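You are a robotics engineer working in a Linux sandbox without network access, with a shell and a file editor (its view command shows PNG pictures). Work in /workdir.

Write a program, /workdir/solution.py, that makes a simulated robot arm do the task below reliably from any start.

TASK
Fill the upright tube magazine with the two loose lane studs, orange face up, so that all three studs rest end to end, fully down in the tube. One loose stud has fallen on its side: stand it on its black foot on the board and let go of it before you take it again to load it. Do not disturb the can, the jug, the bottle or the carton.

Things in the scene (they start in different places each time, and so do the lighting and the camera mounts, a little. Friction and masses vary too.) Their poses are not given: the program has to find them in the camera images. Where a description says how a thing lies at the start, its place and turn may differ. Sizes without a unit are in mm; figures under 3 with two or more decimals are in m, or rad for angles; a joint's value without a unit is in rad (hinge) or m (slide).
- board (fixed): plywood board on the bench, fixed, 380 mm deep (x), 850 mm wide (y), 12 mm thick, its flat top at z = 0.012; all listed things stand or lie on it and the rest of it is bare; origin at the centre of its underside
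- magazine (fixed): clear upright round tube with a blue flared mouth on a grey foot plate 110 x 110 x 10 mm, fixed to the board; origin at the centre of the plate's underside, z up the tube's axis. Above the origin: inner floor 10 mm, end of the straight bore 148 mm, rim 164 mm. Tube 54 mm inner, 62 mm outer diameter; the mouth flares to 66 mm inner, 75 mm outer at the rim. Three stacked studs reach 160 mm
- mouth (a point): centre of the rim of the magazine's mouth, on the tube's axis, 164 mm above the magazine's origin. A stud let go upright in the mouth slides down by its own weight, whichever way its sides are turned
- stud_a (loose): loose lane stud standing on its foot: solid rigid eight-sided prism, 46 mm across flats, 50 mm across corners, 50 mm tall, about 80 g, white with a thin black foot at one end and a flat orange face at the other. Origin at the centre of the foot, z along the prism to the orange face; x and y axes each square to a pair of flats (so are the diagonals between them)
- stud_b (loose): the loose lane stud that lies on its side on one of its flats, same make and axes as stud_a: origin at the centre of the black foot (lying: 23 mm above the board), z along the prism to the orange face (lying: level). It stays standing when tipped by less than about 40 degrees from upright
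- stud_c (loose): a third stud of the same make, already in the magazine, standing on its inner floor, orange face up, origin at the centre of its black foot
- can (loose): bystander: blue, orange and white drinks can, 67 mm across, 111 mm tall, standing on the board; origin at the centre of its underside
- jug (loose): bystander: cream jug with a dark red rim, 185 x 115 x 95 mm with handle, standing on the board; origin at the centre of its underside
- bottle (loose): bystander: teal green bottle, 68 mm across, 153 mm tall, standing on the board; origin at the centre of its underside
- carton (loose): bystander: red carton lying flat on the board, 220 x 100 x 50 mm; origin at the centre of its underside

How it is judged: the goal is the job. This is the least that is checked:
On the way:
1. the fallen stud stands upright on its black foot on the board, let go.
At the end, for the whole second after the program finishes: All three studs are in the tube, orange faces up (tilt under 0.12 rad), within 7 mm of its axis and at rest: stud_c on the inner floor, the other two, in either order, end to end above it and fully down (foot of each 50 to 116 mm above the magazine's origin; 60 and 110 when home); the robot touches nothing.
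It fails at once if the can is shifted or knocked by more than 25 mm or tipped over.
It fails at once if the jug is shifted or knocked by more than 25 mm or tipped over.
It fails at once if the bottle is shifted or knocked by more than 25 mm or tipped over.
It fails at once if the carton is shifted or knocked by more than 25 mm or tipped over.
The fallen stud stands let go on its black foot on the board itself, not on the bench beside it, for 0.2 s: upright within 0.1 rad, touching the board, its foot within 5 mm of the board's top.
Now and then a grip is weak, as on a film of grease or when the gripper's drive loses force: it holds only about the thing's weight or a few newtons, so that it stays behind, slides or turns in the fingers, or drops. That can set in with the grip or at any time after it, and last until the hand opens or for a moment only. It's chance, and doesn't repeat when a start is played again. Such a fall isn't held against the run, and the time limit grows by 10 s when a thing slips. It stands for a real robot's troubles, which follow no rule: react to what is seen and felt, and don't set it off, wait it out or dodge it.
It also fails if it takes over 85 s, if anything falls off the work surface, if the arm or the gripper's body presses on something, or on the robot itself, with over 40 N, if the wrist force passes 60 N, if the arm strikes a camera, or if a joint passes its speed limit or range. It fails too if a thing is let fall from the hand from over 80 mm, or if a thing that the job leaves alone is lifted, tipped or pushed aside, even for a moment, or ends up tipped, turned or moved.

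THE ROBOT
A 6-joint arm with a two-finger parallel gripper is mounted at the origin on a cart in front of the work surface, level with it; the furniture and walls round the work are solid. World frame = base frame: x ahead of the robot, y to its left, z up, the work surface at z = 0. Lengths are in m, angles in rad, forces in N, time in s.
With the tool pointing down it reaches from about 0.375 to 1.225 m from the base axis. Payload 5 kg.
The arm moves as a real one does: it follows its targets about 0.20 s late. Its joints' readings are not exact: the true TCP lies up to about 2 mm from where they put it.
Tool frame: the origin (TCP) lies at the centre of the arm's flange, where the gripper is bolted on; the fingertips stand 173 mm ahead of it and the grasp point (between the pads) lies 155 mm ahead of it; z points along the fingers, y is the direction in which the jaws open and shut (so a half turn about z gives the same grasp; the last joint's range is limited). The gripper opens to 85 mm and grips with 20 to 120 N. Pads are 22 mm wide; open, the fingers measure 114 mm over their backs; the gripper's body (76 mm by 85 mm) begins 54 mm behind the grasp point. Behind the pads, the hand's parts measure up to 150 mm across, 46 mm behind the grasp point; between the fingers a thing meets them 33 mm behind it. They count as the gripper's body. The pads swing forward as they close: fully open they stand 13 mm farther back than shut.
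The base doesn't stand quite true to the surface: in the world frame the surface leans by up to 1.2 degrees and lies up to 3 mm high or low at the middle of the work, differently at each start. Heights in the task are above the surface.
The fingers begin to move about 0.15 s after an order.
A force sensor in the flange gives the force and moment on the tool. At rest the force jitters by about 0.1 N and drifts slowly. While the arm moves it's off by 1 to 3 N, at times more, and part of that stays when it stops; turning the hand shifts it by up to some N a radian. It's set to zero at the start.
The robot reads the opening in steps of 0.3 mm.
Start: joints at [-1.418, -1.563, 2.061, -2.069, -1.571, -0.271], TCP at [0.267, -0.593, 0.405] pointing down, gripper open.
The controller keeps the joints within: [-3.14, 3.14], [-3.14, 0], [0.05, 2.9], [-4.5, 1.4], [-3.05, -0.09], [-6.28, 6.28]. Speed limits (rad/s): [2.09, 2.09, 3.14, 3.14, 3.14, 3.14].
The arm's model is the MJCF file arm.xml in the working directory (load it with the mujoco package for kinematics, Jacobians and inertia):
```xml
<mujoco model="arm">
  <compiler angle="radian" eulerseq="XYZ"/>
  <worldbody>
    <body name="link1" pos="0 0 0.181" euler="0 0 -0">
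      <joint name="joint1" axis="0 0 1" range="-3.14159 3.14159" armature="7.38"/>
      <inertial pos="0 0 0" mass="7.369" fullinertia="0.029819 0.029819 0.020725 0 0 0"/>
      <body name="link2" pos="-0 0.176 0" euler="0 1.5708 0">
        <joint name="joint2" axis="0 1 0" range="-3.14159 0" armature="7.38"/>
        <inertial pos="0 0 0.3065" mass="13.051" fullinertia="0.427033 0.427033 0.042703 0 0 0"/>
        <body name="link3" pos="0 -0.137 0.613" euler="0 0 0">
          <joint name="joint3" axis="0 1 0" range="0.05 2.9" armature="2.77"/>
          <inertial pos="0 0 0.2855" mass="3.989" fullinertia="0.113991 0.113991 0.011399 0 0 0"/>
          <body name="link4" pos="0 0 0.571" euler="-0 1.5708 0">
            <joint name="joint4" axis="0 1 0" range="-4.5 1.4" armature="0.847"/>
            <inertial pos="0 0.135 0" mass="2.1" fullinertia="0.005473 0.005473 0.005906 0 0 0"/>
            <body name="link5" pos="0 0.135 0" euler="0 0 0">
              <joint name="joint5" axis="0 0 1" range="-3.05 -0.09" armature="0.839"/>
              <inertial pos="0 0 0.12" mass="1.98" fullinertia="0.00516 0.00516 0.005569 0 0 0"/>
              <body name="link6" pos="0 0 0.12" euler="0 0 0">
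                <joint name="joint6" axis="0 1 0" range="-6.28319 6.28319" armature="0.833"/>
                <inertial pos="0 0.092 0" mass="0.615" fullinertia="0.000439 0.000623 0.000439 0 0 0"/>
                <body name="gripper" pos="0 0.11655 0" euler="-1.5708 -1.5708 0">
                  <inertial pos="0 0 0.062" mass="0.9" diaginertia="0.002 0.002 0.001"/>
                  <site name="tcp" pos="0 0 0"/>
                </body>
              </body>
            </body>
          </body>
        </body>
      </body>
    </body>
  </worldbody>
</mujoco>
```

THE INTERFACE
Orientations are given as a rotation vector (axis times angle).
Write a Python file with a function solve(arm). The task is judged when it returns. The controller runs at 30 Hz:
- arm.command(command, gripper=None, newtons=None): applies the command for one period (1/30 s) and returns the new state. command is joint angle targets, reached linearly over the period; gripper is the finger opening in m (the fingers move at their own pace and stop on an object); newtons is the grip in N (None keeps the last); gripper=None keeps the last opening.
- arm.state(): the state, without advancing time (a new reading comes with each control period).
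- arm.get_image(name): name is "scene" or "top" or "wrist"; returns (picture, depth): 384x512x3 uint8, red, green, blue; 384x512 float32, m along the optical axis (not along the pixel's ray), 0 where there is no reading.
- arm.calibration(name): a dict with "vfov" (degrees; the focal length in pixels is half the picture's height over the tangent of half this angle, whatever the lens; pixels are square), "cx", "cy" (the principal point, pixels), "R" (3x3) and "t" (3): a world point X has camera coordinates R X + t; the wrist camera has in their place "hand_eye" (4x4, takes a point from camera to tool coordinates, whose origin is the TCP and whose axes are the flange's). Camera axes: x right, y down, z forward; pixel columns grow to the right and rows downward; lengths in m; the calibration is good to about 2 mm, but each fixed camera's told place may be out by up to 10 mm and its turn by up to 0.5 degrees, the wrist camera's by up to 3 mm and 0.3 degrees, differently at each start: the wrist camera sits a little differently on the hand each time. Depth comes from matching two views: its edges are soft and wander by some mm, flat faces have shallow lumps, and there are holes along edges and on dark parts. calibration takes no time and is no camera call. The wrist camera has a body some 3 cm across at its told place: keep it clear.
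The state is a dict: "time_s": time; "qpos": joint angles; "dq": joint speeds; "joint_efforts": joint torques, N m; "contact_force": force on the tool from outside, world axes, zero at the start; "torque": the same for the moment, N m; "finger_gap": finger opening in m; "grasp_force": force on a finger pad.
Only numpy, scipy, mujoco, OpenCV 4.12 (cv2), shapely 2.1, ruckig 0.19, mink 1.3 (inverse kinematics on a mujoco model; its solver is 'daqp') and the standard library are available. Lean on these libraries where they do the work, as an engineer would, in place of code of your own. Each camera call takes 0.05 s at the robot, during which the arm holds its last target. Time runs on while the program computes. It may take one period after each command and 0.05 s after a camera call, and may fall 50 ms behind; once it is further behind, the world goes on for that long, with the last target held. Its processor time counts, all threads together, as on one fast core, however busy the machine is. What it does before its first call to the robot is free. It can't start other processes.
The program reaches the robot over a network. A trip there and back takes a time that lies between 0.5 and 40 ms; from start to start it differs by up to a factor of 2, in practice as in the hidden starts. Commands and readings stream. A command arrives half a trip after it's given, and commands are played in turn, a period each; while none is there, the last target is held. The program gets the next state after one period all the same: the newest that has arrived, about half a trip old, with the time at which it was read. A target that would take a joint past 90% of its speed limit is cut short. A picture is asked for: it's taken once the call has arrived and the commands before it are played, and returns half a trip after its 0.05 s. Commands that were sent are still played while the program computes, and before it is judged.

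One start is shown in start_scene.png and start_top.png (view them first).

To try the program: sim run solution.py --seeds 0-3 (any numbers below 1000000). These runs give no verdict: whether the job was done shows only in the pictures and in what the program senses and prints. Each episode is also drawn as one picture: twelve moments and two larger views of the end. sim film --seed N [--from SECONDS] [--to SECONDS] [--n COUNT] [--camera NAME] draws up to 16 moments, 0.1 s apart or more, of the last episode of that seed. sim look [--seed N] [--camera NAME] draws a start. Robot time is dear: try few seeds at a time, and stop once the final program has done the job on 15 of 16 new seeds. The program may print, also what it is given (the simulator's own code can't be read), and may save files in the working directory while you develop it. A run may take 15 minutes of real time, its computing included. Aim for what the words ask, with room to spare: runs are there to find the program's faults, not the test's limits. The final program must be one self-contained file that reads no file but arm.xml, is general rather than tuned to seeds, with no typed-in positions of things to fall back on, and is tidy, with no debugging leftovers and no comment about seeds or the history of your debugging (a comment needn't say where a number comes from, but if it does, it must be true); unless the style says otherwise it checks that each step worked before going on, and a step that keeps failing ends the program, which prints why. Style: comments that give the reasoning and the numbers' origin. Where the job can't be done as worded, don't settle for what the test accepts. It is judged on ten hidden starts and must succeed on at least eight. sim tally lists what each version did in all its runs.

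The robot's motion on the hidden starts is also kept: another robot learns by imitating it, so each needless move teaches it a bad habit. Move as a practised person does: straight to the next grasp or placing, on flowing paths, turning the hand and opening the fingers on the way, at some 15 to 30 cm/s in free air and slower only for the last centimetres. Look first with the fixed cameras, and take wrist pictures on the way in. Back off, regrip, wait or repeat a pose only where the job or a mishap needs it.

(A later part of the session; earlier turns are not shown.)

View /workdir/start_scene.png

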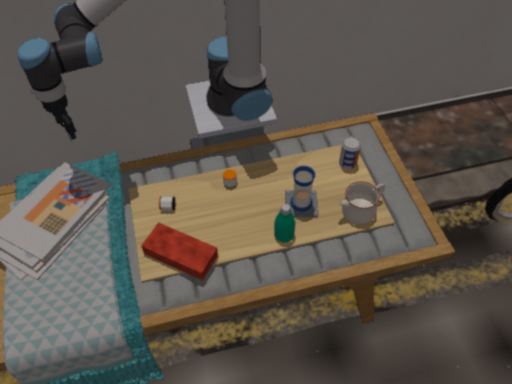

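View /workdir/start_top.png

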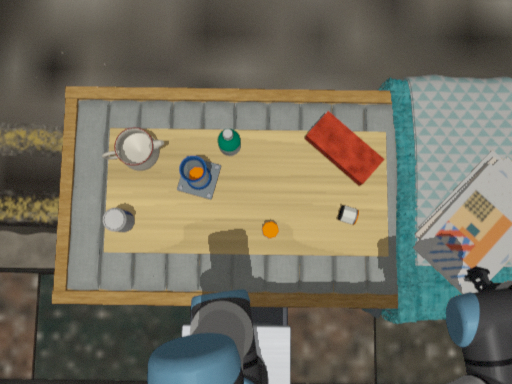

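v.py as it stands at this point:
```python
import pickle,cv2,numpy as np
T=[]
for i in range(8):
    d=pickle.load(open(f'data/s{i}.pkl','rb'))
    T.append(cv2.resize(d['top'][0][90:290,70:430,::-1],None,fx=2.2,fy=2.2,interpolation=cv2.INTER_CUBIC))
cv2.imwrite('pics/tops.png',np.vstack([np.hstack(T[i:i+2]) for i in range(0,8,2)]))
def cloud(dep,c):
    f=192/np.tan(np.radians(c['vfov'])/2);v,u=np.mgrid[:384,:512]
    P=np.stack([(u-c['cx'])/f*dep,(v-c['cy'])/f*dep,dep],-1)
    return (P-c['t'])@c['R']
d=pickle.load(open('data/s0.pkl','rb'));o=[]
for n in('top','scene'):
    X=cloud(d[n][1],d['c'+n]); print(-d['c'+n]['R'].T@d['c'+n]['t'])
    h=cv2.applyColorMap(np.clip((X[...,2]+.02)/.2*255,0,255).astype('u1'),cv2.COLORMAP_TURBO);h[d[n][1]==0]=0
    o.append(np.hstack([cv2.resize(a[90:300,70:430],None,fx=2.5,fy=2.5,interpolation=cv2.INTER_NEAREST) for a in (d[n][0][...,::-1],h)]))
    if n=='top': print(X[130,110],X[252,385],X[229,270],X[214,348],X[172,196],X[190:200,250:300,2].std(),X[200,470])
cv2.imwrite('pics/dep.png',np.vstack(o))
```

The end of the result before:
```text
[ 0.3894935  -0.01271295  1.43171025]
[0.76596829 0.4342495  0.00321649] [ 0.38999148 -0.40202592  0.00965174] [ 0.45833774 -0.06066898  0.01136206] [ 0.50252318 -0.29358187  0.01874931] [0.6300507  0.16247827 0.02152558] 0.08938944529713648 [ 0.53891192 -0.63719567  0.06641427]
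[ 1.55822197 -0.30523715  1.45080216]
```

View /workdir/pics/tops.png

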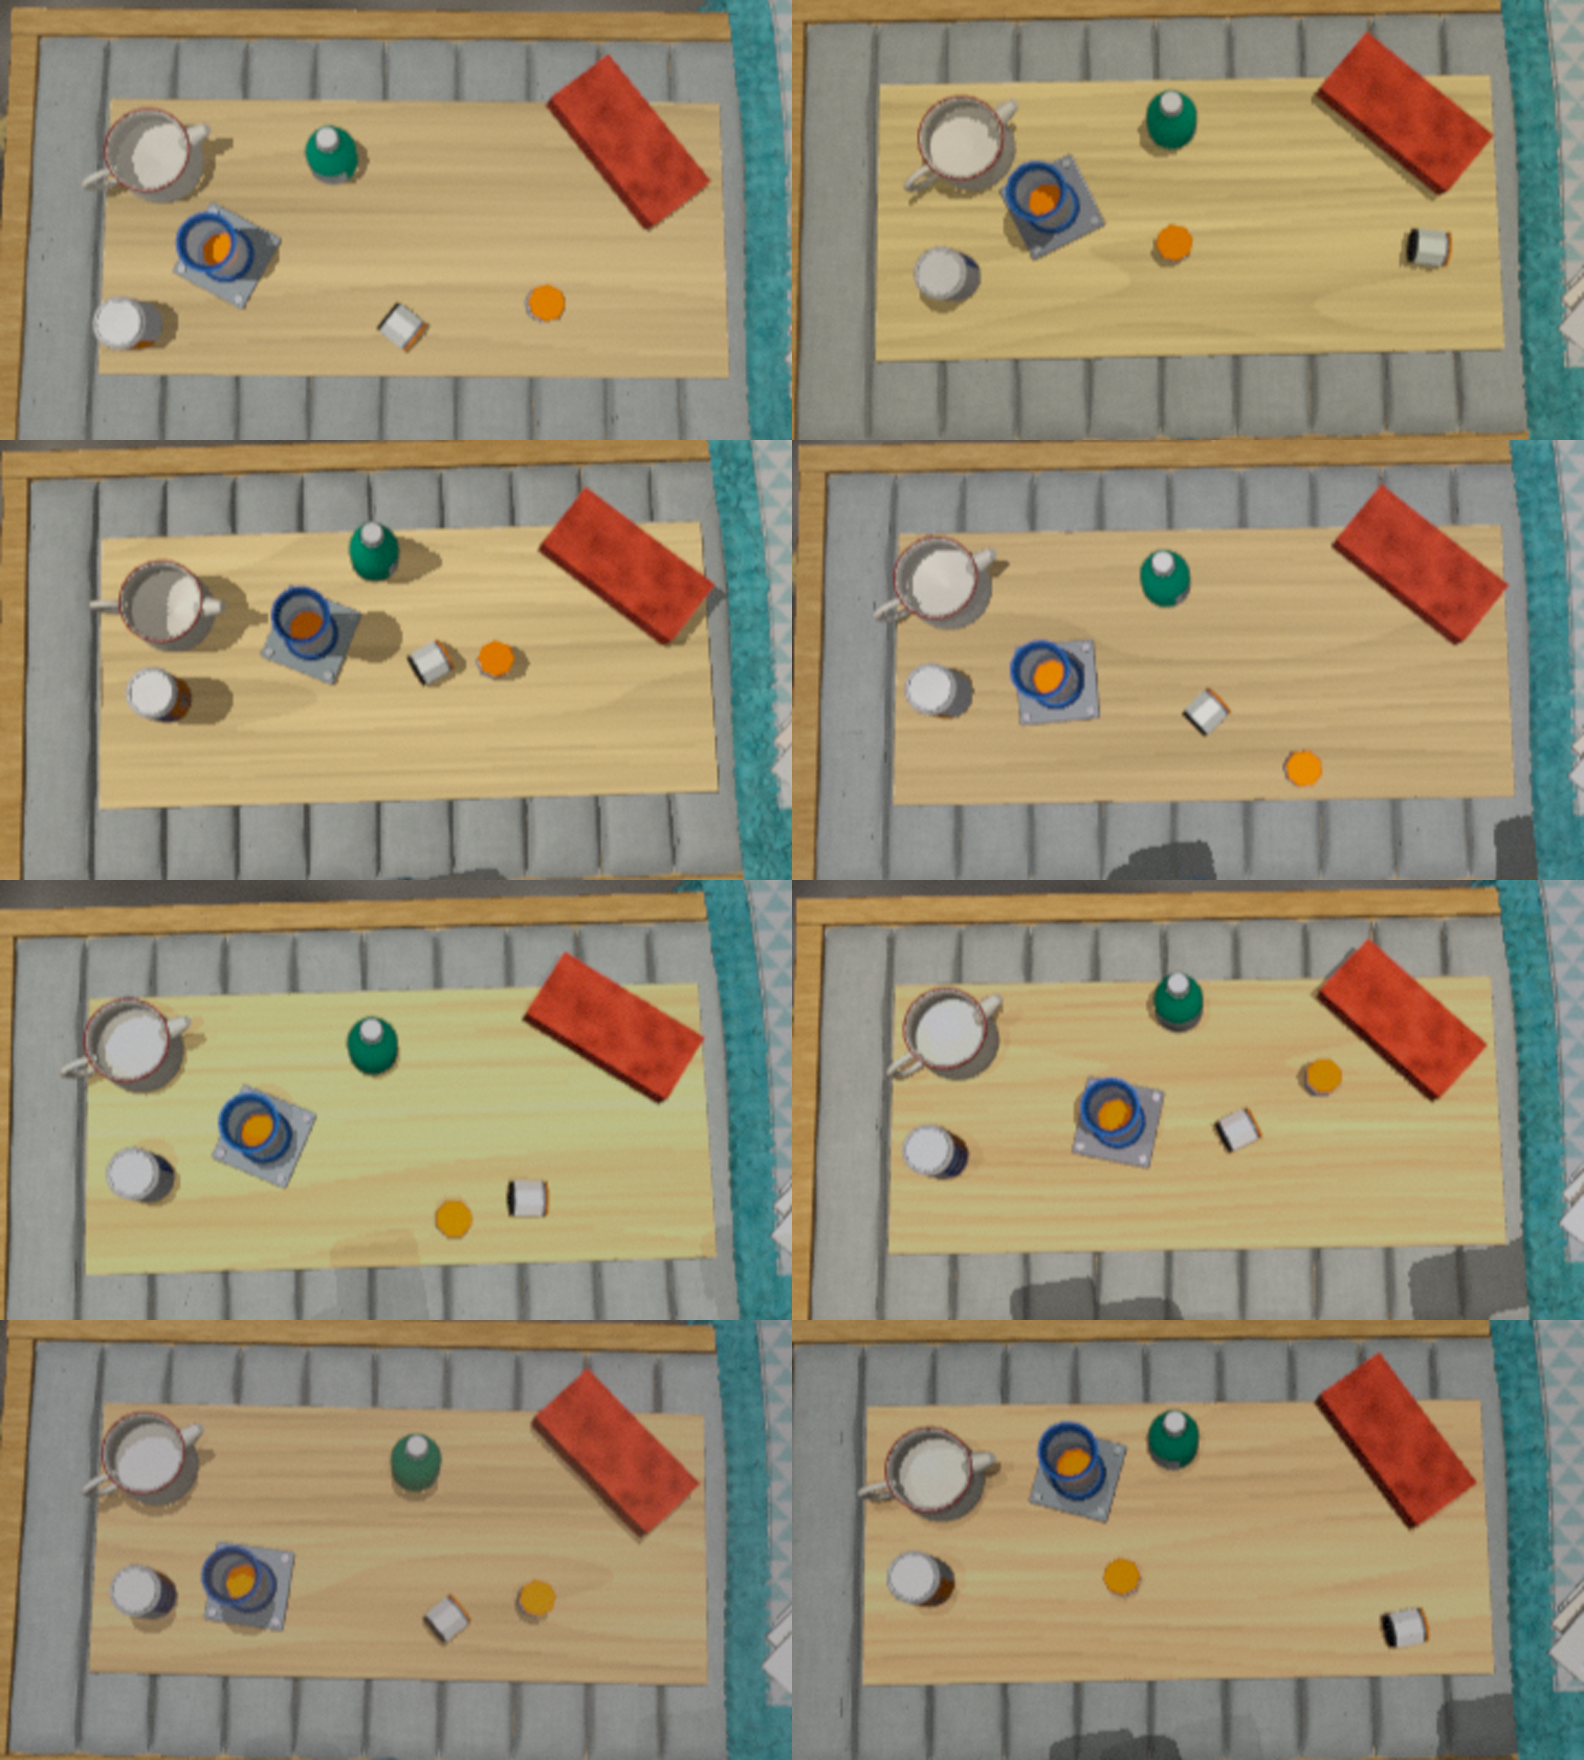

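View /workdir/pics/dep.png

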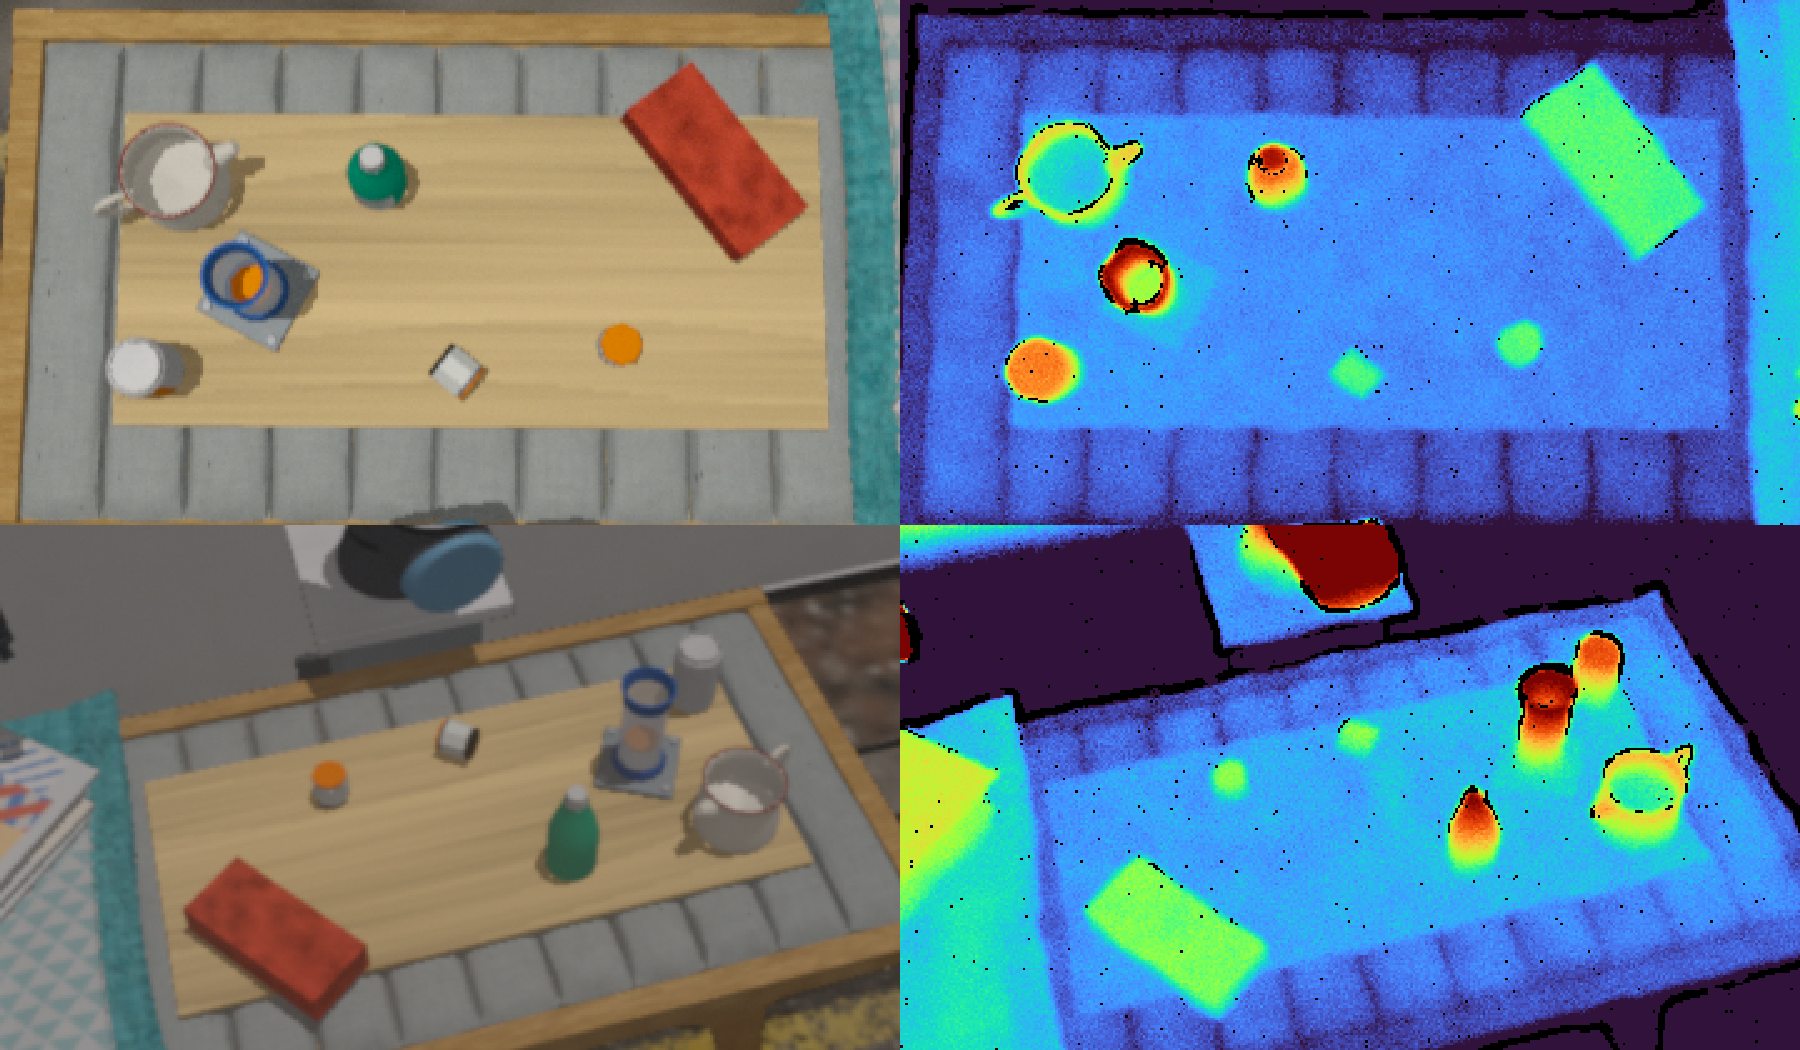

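```bash
cd /workdir; cat > base.py <<'E'
import cv2, mujoco, numpy as np
from scipy.spatial.transform import Rotation as Rot
cv2.setNumThreads(1)
M=mujoco.MjModel.from_xml_path('arm.xml'); D=mujoco.MjData(M)
def fk(q):
    D.qpos[:]=q; mujoco.mj_kinematics(M,D); return D.site_xpos[0].copy(), D.site_xmat[0].reshape(3,3).copy()
def ik(p,R,q):
    q=q.copy();J=np.zeros((6,6))
    for _ in range(50):
        a,B=fk(q); e=np.r_[p-a,Rot.from_matrix(R@B.T).as_rotvec()]
        if np.abs(e).max()<1e-6: break
        mujoco.mj_comPos(M,D); mujoco.mj_jacSite(M,D,J[:3],J[3:],0)
        d=np.linalg.solve(J,e); q+=d*min(1,.5/np.abs(d).max())
    return q
def cloud(dep,c):
    f=192/np.tan(np.radians(c['vfov'])/2);v,u=np.mgrid[:384,:512]
    P=np.stack([(u-c['cx'])/f*dep,(v-c['cy'])/f*dep,dep],-1)
    return (P-c['t'])@c['R']
def rough(img,dep,c):
    X=cloud(dep,c);H=cv2.cvtColor(img,cv2.COLOR_RGB2HSV)
    ok=(abs(X[...,1])<.43)&(abs(X[...,0]-.58)<.2)
    b=ok&(abs(H[...,0]-110.)<12)&(H[...,1]>120)&(X[...,2]>.15)&(X[...,2]<.2)
    m=(X[b].max(0)+X[b].min(0))/2
    o=ok&(abs(H[...,0]-17.)<8)&(H[...,1]>200)&(abs(X[...,2]-.06)<.02)&(np.linalg.norm(X[...,:2]-m[:2],axis=-1)>.06)
    return np.median(X[o],0),m
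E
cat base.py > probe.py; cat >> probe.py <<'E'
import pickle
def solve(arm):
    log=[];pics=[];q=arm.state()['qpos'].copy()
    a,m=rough(*arm.get_image('top'),arm.calibration('top'));print(a,m)
    def cmd(g=None,n=None):
        s=arm.command(q,g,n);log.append((q.copy(),s));return s
    def snap(tag):
        s0=arm.state();im=arm.get_image('wrist');s1=arm.state();pics.append((tag,s0,s1,im));print(tag,s0['time_s'],s1['time_s'])
    def go(p,R,T,snaps=()):
        nonlocal q
        p0,R0=fk(q);w=Rot.from_matrix(R@R0.T).as_rotvec();n=int(T*30)
        for i in range(1,n+1):
            s=i/n;s=s*s*(3-2*s)
            q=ik(p0+(p-p0)*s,Rot.from_rotvec(w*s).as_matrix()@R0,q);cmd()
            if i in snaps: snap('mov')
    def wait(n,g=None,f=None):
        for _ in range(n): cmd(g,f)
    print(fk(q))
    R=np.array([[0,-1,0],[-1,0,0],[0,0,-1.]]).T
    R0=fk(q)[1]; R=Rot.from_rotvec([0,0,.6]).as_matrix()@R0
    Z=np.array([0,0,1.])
    go(a+Z*.27,R,2.,(40,48,55));wait(15);snap('a100')
    go(a+Z*.21,R,.7,(12,));wait(12);snap('a40')
    go(a+Z*.155,R,.7);wait(12);snap('a0')
    wait(30,0.,40);snap('held');print(arm.state())
    go(a+Z*.36,R,1.2);m[2]=.176+.21+.04
    go(m,R,2.2,(40,50,58));wait(15);snap('m40')
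    go(m-Z*.028,R,.6);wait(12);snap('m12');print(arm.state())
    pickle.dump((log,pics,arm.calibration('wrist')),open('data/probe.pkl','wb'))
E
sim run probe.py --seeds 0; cat > v.py <<'E'
import pickle,cv2,numpy as np
log,pics,c=pickle.load(open('data/probe.pkl','rb'))
T=[]
for i in (1,3,5,7,9,11,12):
    im,d=pics[i][3];h=cv2.applyColorMap(np.clip(d/.45*255,0,255).astype('u1'),cv2.COLORMAP_TURBO);h[d==0]=0
    T.append(np.hstack([im[...,::-1],h]))
T.append(np.hstack([pickle.load(open(f'data/s{i}.pkl','rb'))['wrist'][0][...,::-1] for i in (1,2)]))
cv2.imwrite('pics/w.png',np.vstack([np.hstack(T[i:i+2]) for i in range(0,8,2)]))
E
python v.py
```

View /workdir/pics/w.png

```text
seed 0: ran (13.02 s)
  peaks (forces smoothed over 0.04 s; joint_speed as a share of its limit): {'wrist_N': 10.88, 'joint_speed': 0.3}
  printed:
    [ 0.46128974 -0.19717389  0.06272776] [0.5298955  0.23176932 0.16568759]
    (array([ 0.26728207, -0.59249122,  0.40472909]), array([[ 4.11250745e-01, -9.11522257e-01,  3.16397599e-06],
           [-9.11522255e-01, -4.11250744e-01, -6.94825619e-05],
           [ 6.46360891e-05,  2.56907208e-05, -9.99999998e-01]]))
    mov 1.4 1.475
    mov 1.7417 1.8167
    mov 2.05 2.1333
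    a100 2.8 2.8833
    mov 3.2833 3.3667
    a40 4.0667 4.15
    a0 5.25 5.3333
    held 6.3333 6.4083
    {'time_s': 6.4083, 'qpos': array([-0.75814377, -1.55185642,  2.48689219, -2.50667403, -1.57074376,
           -0.21117332]), 'dq': array([ 0.000191  ,  0.00047699, -0.00230488, -0.00120731, -0.00033416,
            0.00094435]), 'joint_efforts': array([-5.70723544e-01, -2.84365223e+01, -2.72771448e+01, -3.54906555e+00,
           -1.77697561e-01,  1.95063412e-03]), 'contact_force': array([-5.11854764, -0.23984291,  4.86878643]), 'torque': array([0.08454544, 0.05831942, 0.02712991]), 'grasp_force': 41.622442232910544, 'finger_gap': 0.045058999999999995}
    mov 8.9417 9.0167
    mov 9.35 9.425
    mov 9.6917 9.775
    m40 10.5417 10.625
    m12 11.625 11.7083
    {'time_s': 11.7083, 'qpos': array([ 0.10673013, -1.68286497,  2.1865035 , -2.074374  , -1.57085556,
            0.65371079]), 'dq': array([-0.00138723,  0.00054334,  0.00169047, -0.00157642,  0.00111286,
           -0.00067683]), 'joint_efforts': array([-3.09997047e-01, -3.10578136e+01, -4.19449260e+01, -4.21776413e+00,
           -1.00361002e-02,  2.45212500e-02]), 'contact_force': array([-5.5045581 , -0.36121757, -0.35697955]), 'torque': array([-0.00933221,  0.18668696,  0.03879421]), 'grasp_force': 40.96903052413836, 'finger_gap': 0.045058999999999995}
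seed 0 drawn, picture: /workdir/pics/film_9_0.png
1 run
```

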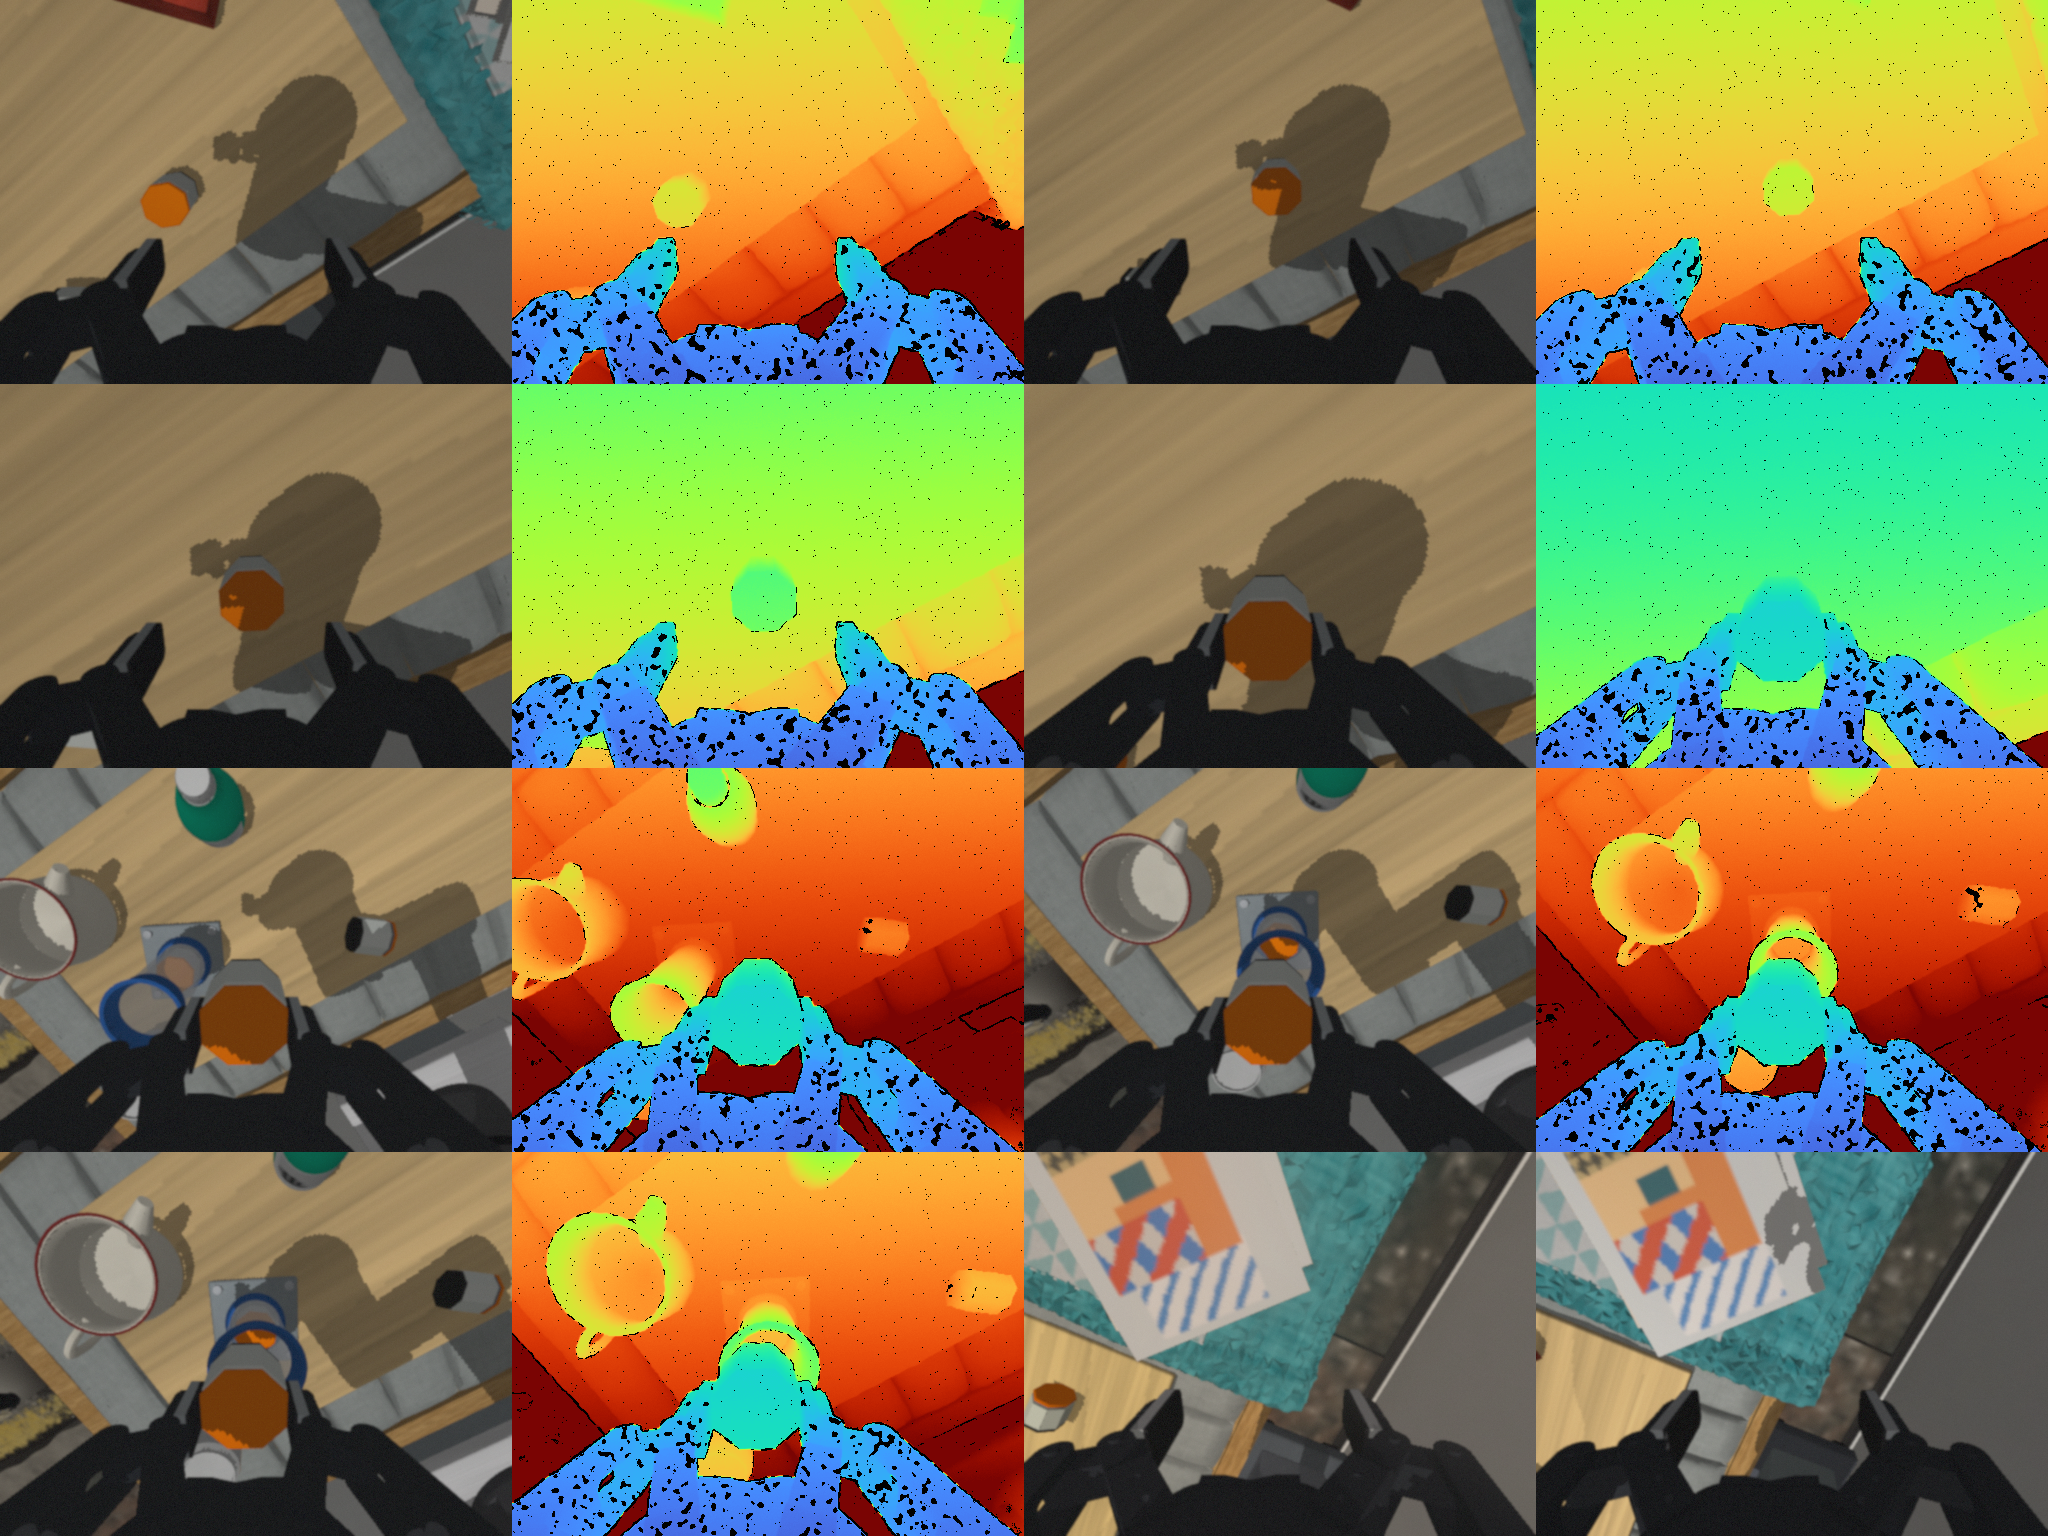

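```bash
cd /workdir; cat > v.py <<'E'
import pickle
from base import *
np.set_printoptions(precision=2,suppress=True,linewidth=150)
log,pics,c=pickle.load(open('data/probe.pkl','rb'))
HE=c['hand_eye']
def cam(q):
    p,R=fk(q);Rc=R@HE[:3,:3];pc=p+R@HE[:3,3];return dict(c,R=Rc.T,t=-Rc.T@pc)
def plane(P):
    k=np.ones(len(P),bool)
    for th in (.005,.003,.002,.002):
        A=np.c_[P[:,:2]-[.46,-.2],np.ones(len(P))];w=np.linalg.lstsq(A[k],P[k,2],rcond=None)[0];r=A@w-P[:,2];k=abs(r)<th
    return w*1e3,r[k].std()*1e3
for tag,s0,s1,(im,d) in pics:
    H=cv2.cvtColor(im,cv2.COLOR_RGB2HSV);o=(abs(H[...,0]-15.)<8)&(H[...,1]>170)
    n,l,st,_=cv2.connectedComponentsWithStats(o.astype('u1'));o=l==1+st[1:,4].argmax()
    e=cv2.erode(o.astype('u1'),np.ones((7,7)))>0
    print(tag,'dp',(fk(s1['qpos'])[0]-fk(s0['qpos'])[0])*1e3, s1['time_s']-s0['time_s'])
    for s in (s0,s1):
        C=cam(s['qpos']);X=cloud(d,C);z=np.median(X[e&(d>0),2]);pc=-C['R'].T@C['t'];r=cloud(np.ones_like(d),C)[o]-pc
        t=(z-pc[2])/r[:,2];P=pc+r*t[:,None];w=t**3
        f=192/np.tan(np.radians(c['vfov'])/2);area=(w/f/f/(pc[2]-z)).sum()
        print('   ',np.average(P,0,w)*1e3,'flats %.2f'%(np.sqrt(area/.8284)*1e3),plane(X[e&(d>0)]),plane(X[(d>0)&(abs(X[...,2]-.012)<.008)&(X[...,0]>.4)&(X[...,1]>-.38)]))
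for q,s in log[::6]: print('%.2f'%s['time_s'],fk(q)[0]*1e3,(fk(s['qpos'])[0]-fk(q)[0])*1e3,s['contact_force'],'%.1f %.1f'%(s['finger_gap']*1e3,s['grasp_force']))
im=pics[12][3][0];cv2.imwrite('pics/w.png',np.hstack([cv2.resize(pics[i][3][0][130:330,160:340,::-1],None,fx=5,fy=5,interpolation=cv2.INTER_NEAREST) for i in (11,12)]))
E
python v.py
```

View /workdir/pics/w.png

View /workdir/pics/film_9_0.png

```text
mov dp [10.47 21.38 -3.93] 0.07500000000000018
    [ 455.15 -208.44   66.39] flats 45.63 (array([ 6.18,  9.18, 66.48]), np.float64(0.6517197791286807)) (array([ 3.29, 15.53, 16.57]), np.float64(0.7077285744619755))
    [ 460.69 -184.8    62.46] flats 45.63 (array([ 5.85,  9.38, 62.29]), np.float64(0.651719686562903)) (array([ 2.73, 15.85, 12.27]), np.float64(0.7163973847832242))
mov dp [ 7.87 16.03 -2.97] 0.07499999999999996
    [ 455.16 -205.26   65.62] flats 45.21 (array([ 3.73, 10.42, 65.71]), np.float64(0.6489030400814526)) (array([ 2.81, 15.85, 15.75]), np.float64(0.7120744056202197))
    [ 461.11 -188.37   62.66] flats 45.21 (array([ 3.43, 10.57, 62.55]), np.float64(0.6489034031539359)) (array([ 2.28, 16.21, 12.52]), np.float64(0.716120073321027))
mov dp [ 5.46 11.26 -2.07] 0.08330000000000037
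    [ 455.46 -202.47   64.86] flats 44.80 (array([ 2.2 , 13.71, 64.9 ]), np.float64(0.6328767134155074)) (array([ 2.44, 16.12, 15.  ]), np.float64(0.7087285626933446))
    [ 460.41 -191.01   62.79] flats 44.81 (array([ 1.95, 13.82, 62.66]), np.float64(0.6328773543433381)) (array([ 2.07, 16.43, 12.74]), np.float64(0.7119123923260932))
a100 dp [ 0.01  0.04 -0.01] 0.08330000000000037
    [ 456.97 -198.68   64.  ] flats 44.67 (array([ 1.2 , 19.58, 63.97]), np.float64(0.6674291869507155)) (array([ 2.02, 16.44, 14.09]), np.float64(0.708199641541366))
    [ 456.98 -198.65   63.98] flats 44.67 (array([ 1.2 , 19.58, 63.95]), np.float64(0.667429141854631)) (array([ 2.02, 16.44, 14.07]), np.float64(0.708209125124159))
mov dp [ 0.02 -0.03 -8.73] 0.0833999999999997
    [ 457.01 -198.76   66.34] flats 44.74 (array([ 2.26, 13.86, 66.33]), np.float64(0.6384859186683002)) (array([ 2.06, 15.88, 16.37]), np.float64(0.6888941605756203))
    [ 457.02 -198.78   57.61] flats 44.74 (array([ 2.19, 13.91, 57.6 ]), np.float64(0.63848632023538)) (array([ 1.71, 16.58,  7.71]), np.float64(0.6918230249405783))
a40 dp [ 0.   -0.   -0.17] 0.08330000000000037
    [ 457.06 -199.25   63.81] flats 44.91 (array([ 4.38, 16.48, 63.8 ]), np.float64(0.6010906333681071)) (array([ 1.89, 16.56, 13.94]), np.float64(0.6708584421932654))
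    [ 457.07 -199.27   63.65] flats 44.91 (array([ 4.44, 16.43, 63.64]), np.float64(0.6010902620360854)) (array([ 1.95, 16.51, 13.77]), np.float64(0.6708968329986441))
a0 dp [ 0.01 -0.02 -0.13] 0.08330000000000037
    [ 457.31 -199.75   63.58] flats 45.16 (array([ 2.57, 17.16, 63.59]), np.float64(0.5510407843451878)) (array([ 1.78, 16.62, 13.71]), np.float64(0.6443476046954133))
    [ 457.33 -199.79   63.45] flats 45.16 (array([ 2.62, 17.08, 63.45]), np.float64(0.5510400474849593)) (array([ 1.82, 16.53, 13.58]), np.float64(0.64434114599009))
held dp [-0.   -0.01  0.01] 0.07499999999999929
    [ 459.78 -197.5    63.52] flats 45.33 (array([ 2.23, 16.58, 63.49]), np.float64(0.5615555585349937)) (array([ 1.68, 16.7 , 13.59]), np.float64(0.6456518167029929))
    [ 459.78 -197.51   63.53] flats 45.33 (array([ 2.23, 16.57, 63.5 ]), np.float64(0.5615553937772054)) (array([ 1.68, 16.69, 13.59]), np.float64(0.6456552395679311))
mov dp [ 3.45 21.6   0.2 ] 0.07499999999999929
    [495.97  23.67 269.89] flats 45.14 (array([  3.36,  15.53, 266.3 ]), np.float64(0.5599130852958393)) (array([ 1.37, 16.37, 12.99]), np.float64(0.7682357013554102))
    [499.43  45.26 270.08] flats 45.14 (array([  3.41,  15.51, 266.15]), np.float64(0.559912980578713)) (array([ 1.45, 16.3 , 12.83]), np.float64(0.7684588945517001))
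mov dp [ 2.88 17.87  0.17] 0.07500000000000107
    [510.77 118.34 270.68] flats 45.14 (array([  2.63,  15.84, 265.5 ]), np.float64(0.5463410242002373)) (array([ 1.21, 16.35, 12.44]), np.float64(0.7625125186161975))
    [513.65 136.22 270.86] flats 45.15 (array([  2.64,  15.88, 265.37]), np.float64(0.5463413526279672)) (array([ 1.17, 16.34, 12.32]), np.float64(0.7615965248704641))
mov dp [ 2.14 13.48  0.08] 0.08329999999999949
    [520.49 181.08 271.13] flats 45.17 (array([  0.53,  14.92, 265.41]), np.float64(0.5492847725418569)) (array([ 1.65, 13.94, 12.53]), np.float64(0.7953606736178486))
    [522.62 194.57 271.21] flats 45.17 (array([  0.5 ,  14.99, 265.27]), np.float64(0.5492853564161673)) (array([ 1.32, 13.38, 12.54]), np.float64(0.8151902072935177))
m40 dp [-0.01  0.06 -0.03] 0.08329999999999949
    [528.23 231.5  271.43] flats 45.08 (array([  2.38,  16.52, 264.13]), np.float64(0.5457765188925305)) (array([ -4.27, -10.82,  18.61]), np.float64(1.1340002006803231))
    [528.21 231.55 271.4 ] flats 45.08 (array([  2.38,  16.48, 264.13]), np.float64(0.545776131706529)) (array([ -4.06, -10.83,  18.59]), np.float64(1.1351127980379692))
m12 dp [ 0.01 -0.   -0.04] 0.08329999999999949
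    [528.17 231.71 243.55] flats 45.21 (array([  1.93,  14.52, 237.15]), np.float64(0.5498802919344139)) (array([ 3.67, -9.65, 18.28]), np.float64(1.1718642938668844))
    [528.2  231.71 243.52] flats 45.21 (array([  2.1 ,  14.53, 237.09]), np.float64(0.5498806116774358)) (array([ 3.82, -9.51, 18.19]), np.float64(1.1713028015108424))
0.10 [ 267.44 -592.17  404.67] [-0.16 -0.35  0.09] [-0.02 -0.17  0.05] 85.5 0.0
0.30 [ 274.59 -577.6   402.02] [ -6.49 -13.26   2.45] [-0.87 -0.8   0.31] 85.5 0.0
0.50 [ 290.66 -544.86  396.05] [-15.34 -31.43   5.72] [-0.89 -0.92  0.57] 85.5 0.0
0.70 [ 313.32 -498.67  387.64] [-22.33 -46.24   8.5 ] [-2.47 -0.88  0.19] 85.5 0.0
0.90 [ 340.26 -443.79  377.65] [-26.87 -56.22  10.36] [-2.62 -1.43 -0.3 ] 85.5 0.0
1.10 [ 369.13 -384.95  366.93] [-28.99 -61.25  11.3 ] [-2.23 -0.35 -0.46] 85.5 0.0
1.30 [ 397.62 -326.91  356.36] [-28.8  -61.3   11.25] [-4.89 -0.53 -0.46] 85.5 0.0
1.57 [ 423.39 -274.4   346.79] [-19.26 -40.96   7.44] [-4.54  0.42 -0.17] 85.5 0.0
1.85 [ 444.12 -232.16  339.1 ] [-13.19 -28.27   5.11] [-3.05  0.76 -0.96] 85.5 0.0
2.05 [ 457.47 -204.95  334.14] [-13.02 -27.26   4.95] [-3.77 -0.69  0.06] 85.5 0.0
2.33 [ 461.29 -197.17  332.73] [-3.74 -7.8   1.4 ] [-4.98  0.52 -0.09] 85.5 0.0
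2.53 [ 461.29 -197.17  332.73] [-0.6  -1.23  0.2 ] [-6.45 -0.89  0.19] 85.5 0.0
2.73 [ 461.29 -197.17  332.73] [-0.07 -0.15  0.03] [-5.58 -0.77 -0.34] 85.5 0.0
3.02 [ 461.29 -197.17  327.03] [-0.   -0.01  5.61] [-5.79 -1.47  0.51] 85.5 0.0
3.22 [ 461.29 -197.17  304.87] [ 0.1  -0.08 20.63] [-5.63 -1.3   1.51] 85.5 0.0
3.50 [ 461.29 -197.17  281.31] [ 0.05 -0.05 18.56] [-5.    0.03  0.09] 85.5 0.0
3.70 [ 461.29 -197.17  272.73] [ 0.07 -0.07 10.17] [-5.52 -0.83  0.11] 85.5 0.0
3.90 [ 461.29 -197.17  272.73] [-0.02  0.02  1.51] [-5.33 -0.98 -0.37] 85.5 0.0
4.18 [ 461.29 -197.17  272.37] [-0.01  0.    0.43] [-5.59 -0.45  0.13] 85.5 0.0
4.38 [ 461.29 -197.17  258.47] [ 0.06 -0.04 12.61] [-6.15 -0.3   0.58] 85.5 0.0
4.58 [ 461.29 -197.17  235.59] [ 0.14 -0.11 22.32] [-5.08 -0.62  0.4 ] 85.5 0.0
4.78 [ 461.29 -197.17  219.13] [ 0.12 -0.1  17.81] [-5.93 -1.05 -0.27] 85.5 0.0
4.98 [ 461.29 -197.17  217.73] [-0.01  0.    4.08] [-4.92 -0.55 -0.08] 85.5 0.0
5.18 [ 461.29 -197.17  217.73] [-0.   -0.02  0.51] [-5.47 -0.79  0.06] 85.5 0.0
5.47 [ 461.29 -197.17  217.73] [-0.   -0.01  0.04] [-5.56 -0.5   0.45] 85.5 0.0
5.67 [ 461.29 -197.17  217.73] [ 0.01 -0.01  0.  ] [-5.57 -0.65  0.73] 65.1 0.0
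5.87 [ 461.29 -197.17  217.73] [ 0.18 -0.15  0.28] [-5.09 -0.4   4.61] 45.1 41.6
6.07 [ 461.29 -197.17  217.73] [ 0.18 -0.18  0.28] [-5.16 -0.37  5.19] 45.1 41.6
6.27 [ 461.29 -197.17  217.73] [ 0.19 -0.16  0.28] [-5.15 -0.68  4.92] 45.1 41.6
6.54 [ 461.29 -197.17  224.76] [ 0.14 -0.13 -6.68] [-5.54 -0.76 -0.3 ] 45.1 41.0
6.74 [ 461.29 -197.17  256.39] [ -0.09   0.04 -29.6 ] [-5.66 -0.62 -2.  ] 45.1 41.0
6.94 [ 461.29 -197.17  303.21] [  0.21  -0.23 -46.68] [-5.49 -0.28 -1.51] 45.1 41.0
7.14 [ 461.29 -197.17  353.83] [  0.55  -0.52 -52.63] [-5.78  0.19  0.36] 45.1 41.0
7.34 [ 461.29 -197.17  396.86] [  0.68  -0.61 -46.49] [-3.63 -1.27 -0.89] 45.1 41.0
7.54 [ 461.29 -197.17  420.9 ] [  0.51  -0.45 -28.24] [-5.1   0.6  -1.11] 45.1 41.0
7.74 [ 462.01 -192.64  422.76] [-0.5  -4.64 -6.08] [-5.72 -0.21 -0.51] 45.1 41.0
7.94 [ 465.54 -170.62  422.93] [ -3.2  -20.45  -0.99] [-5.95 -1.09 -0.55] 45.1 41.0
8.14 [ 471.43 -133.77  423.21] [ -5.6  -36.14  -0.44] [-6.59 -2.03 -0.83] 45.1 41.0
8.34 [479.08 -85.97 423.58] [ -7.3  -48.26  -0.45] [-6.19 -2.24  0.55] 45.1 41.0
8.54 [487.86 -31.07 423.99] [ -8.31 -56.45  -0.5 ] [-5.36 -1.2  -1.45] 45.1 41.0
8.74 [497.15  27.04 424.44] [ -8.76 -60.63  -0.59] [-4.17 -1.18 -0.43] 45.1 41.0
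8.94 [506.34  84.52 424.88] [ -8.72 -60.76  -0.49] [-7.12 -1.96 -1.52] 45.1 41.0
9.22 [514.81 137.48 425.28] [ -7.43 -49.8   -0.42] [-6.34 -3.03 -2.09] 45.1 41.0
9.49 [521.94 182.06 425.62] [ -4.61 -32.2   -0.18] [-6.36  1.08 -0.44] 45.1 41.0
9.69 [527.12 214.39 425.87] [ -5.   -33.21  -0.24] [-4.79 -1.06 -1.1 ] 45.1 41.0
9.97 [529.71 230.61 425.99] [ -2.39 -15.55  -0.17] [-6.88 -0.43 -1.26] 45.1 41.0
10.18 [529.9  231.77 426.  ] [-0.58 -3.69 -0.09] [-5.35 -0.13 -1.05] 45.1 41.0
10.38 [529.9  231.77 426.  ] [-0.09 -0.5  -0.09] [-5.35 -1.04 -0.86] 45.1 41.0
10.66 [529.9  231.77 425.75] [-0.04 -0.04  0.13] [-5.11 -1.12 -0.99] 45.1 41.0
10.86 [529.9  231.77 416.59] [-0.   0.   8.2] [-5.62 -1.01 -0.36] 45.1 41.0
11.06 [529.9  231.77 403.28] [ 0.02  0.01 13.02] [-4.91 -0.58 -0.32] 45.1 41.0
11.26 [529.9  231.77 398.  ] [-0.01 -0.02  6.38] [-5.95 -1.2  -0.65] 45.1 41.0
11.46 [529.9  231.77 398.  ] [-0.03 -0.02  0.84] [-4.94 -0.72 -0.93] 45.1 41.0
```

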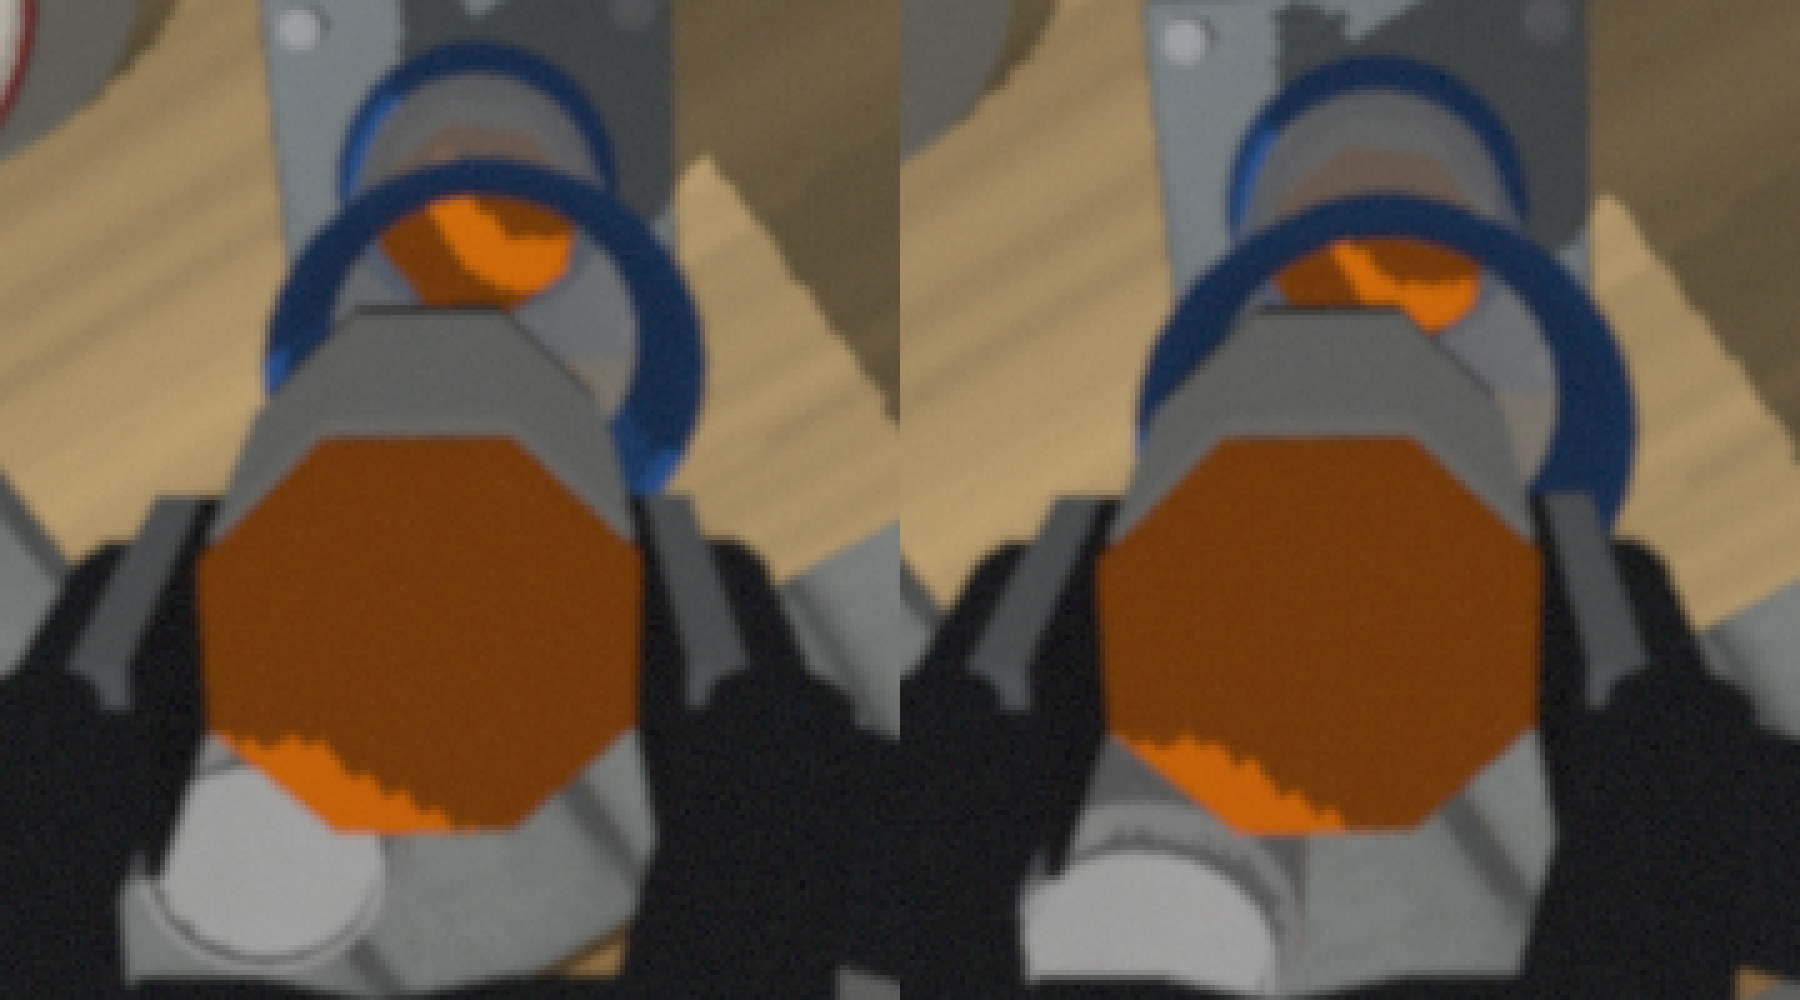

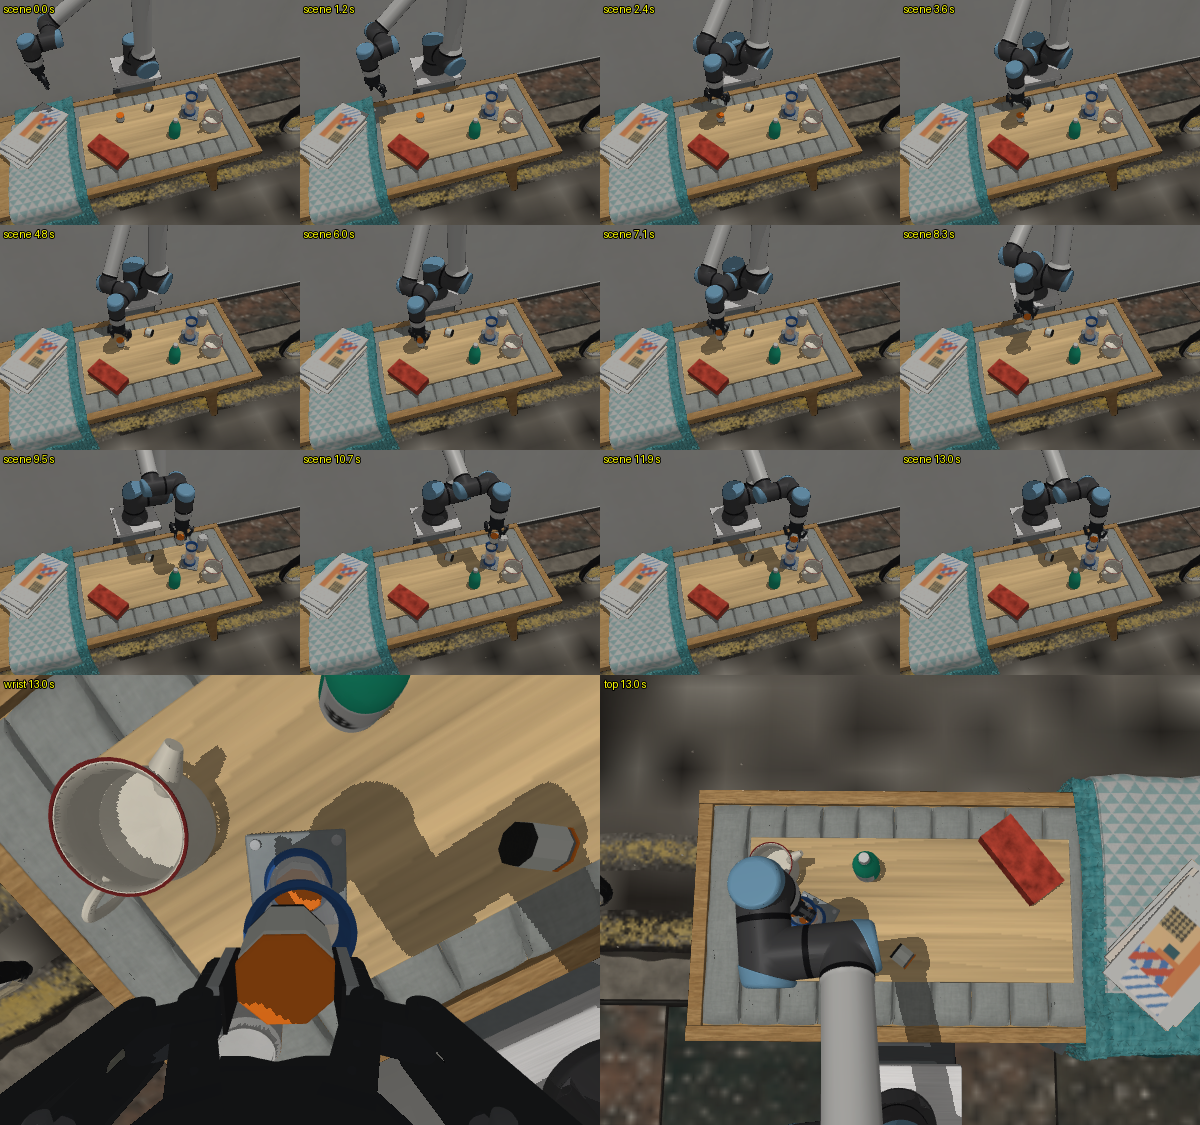

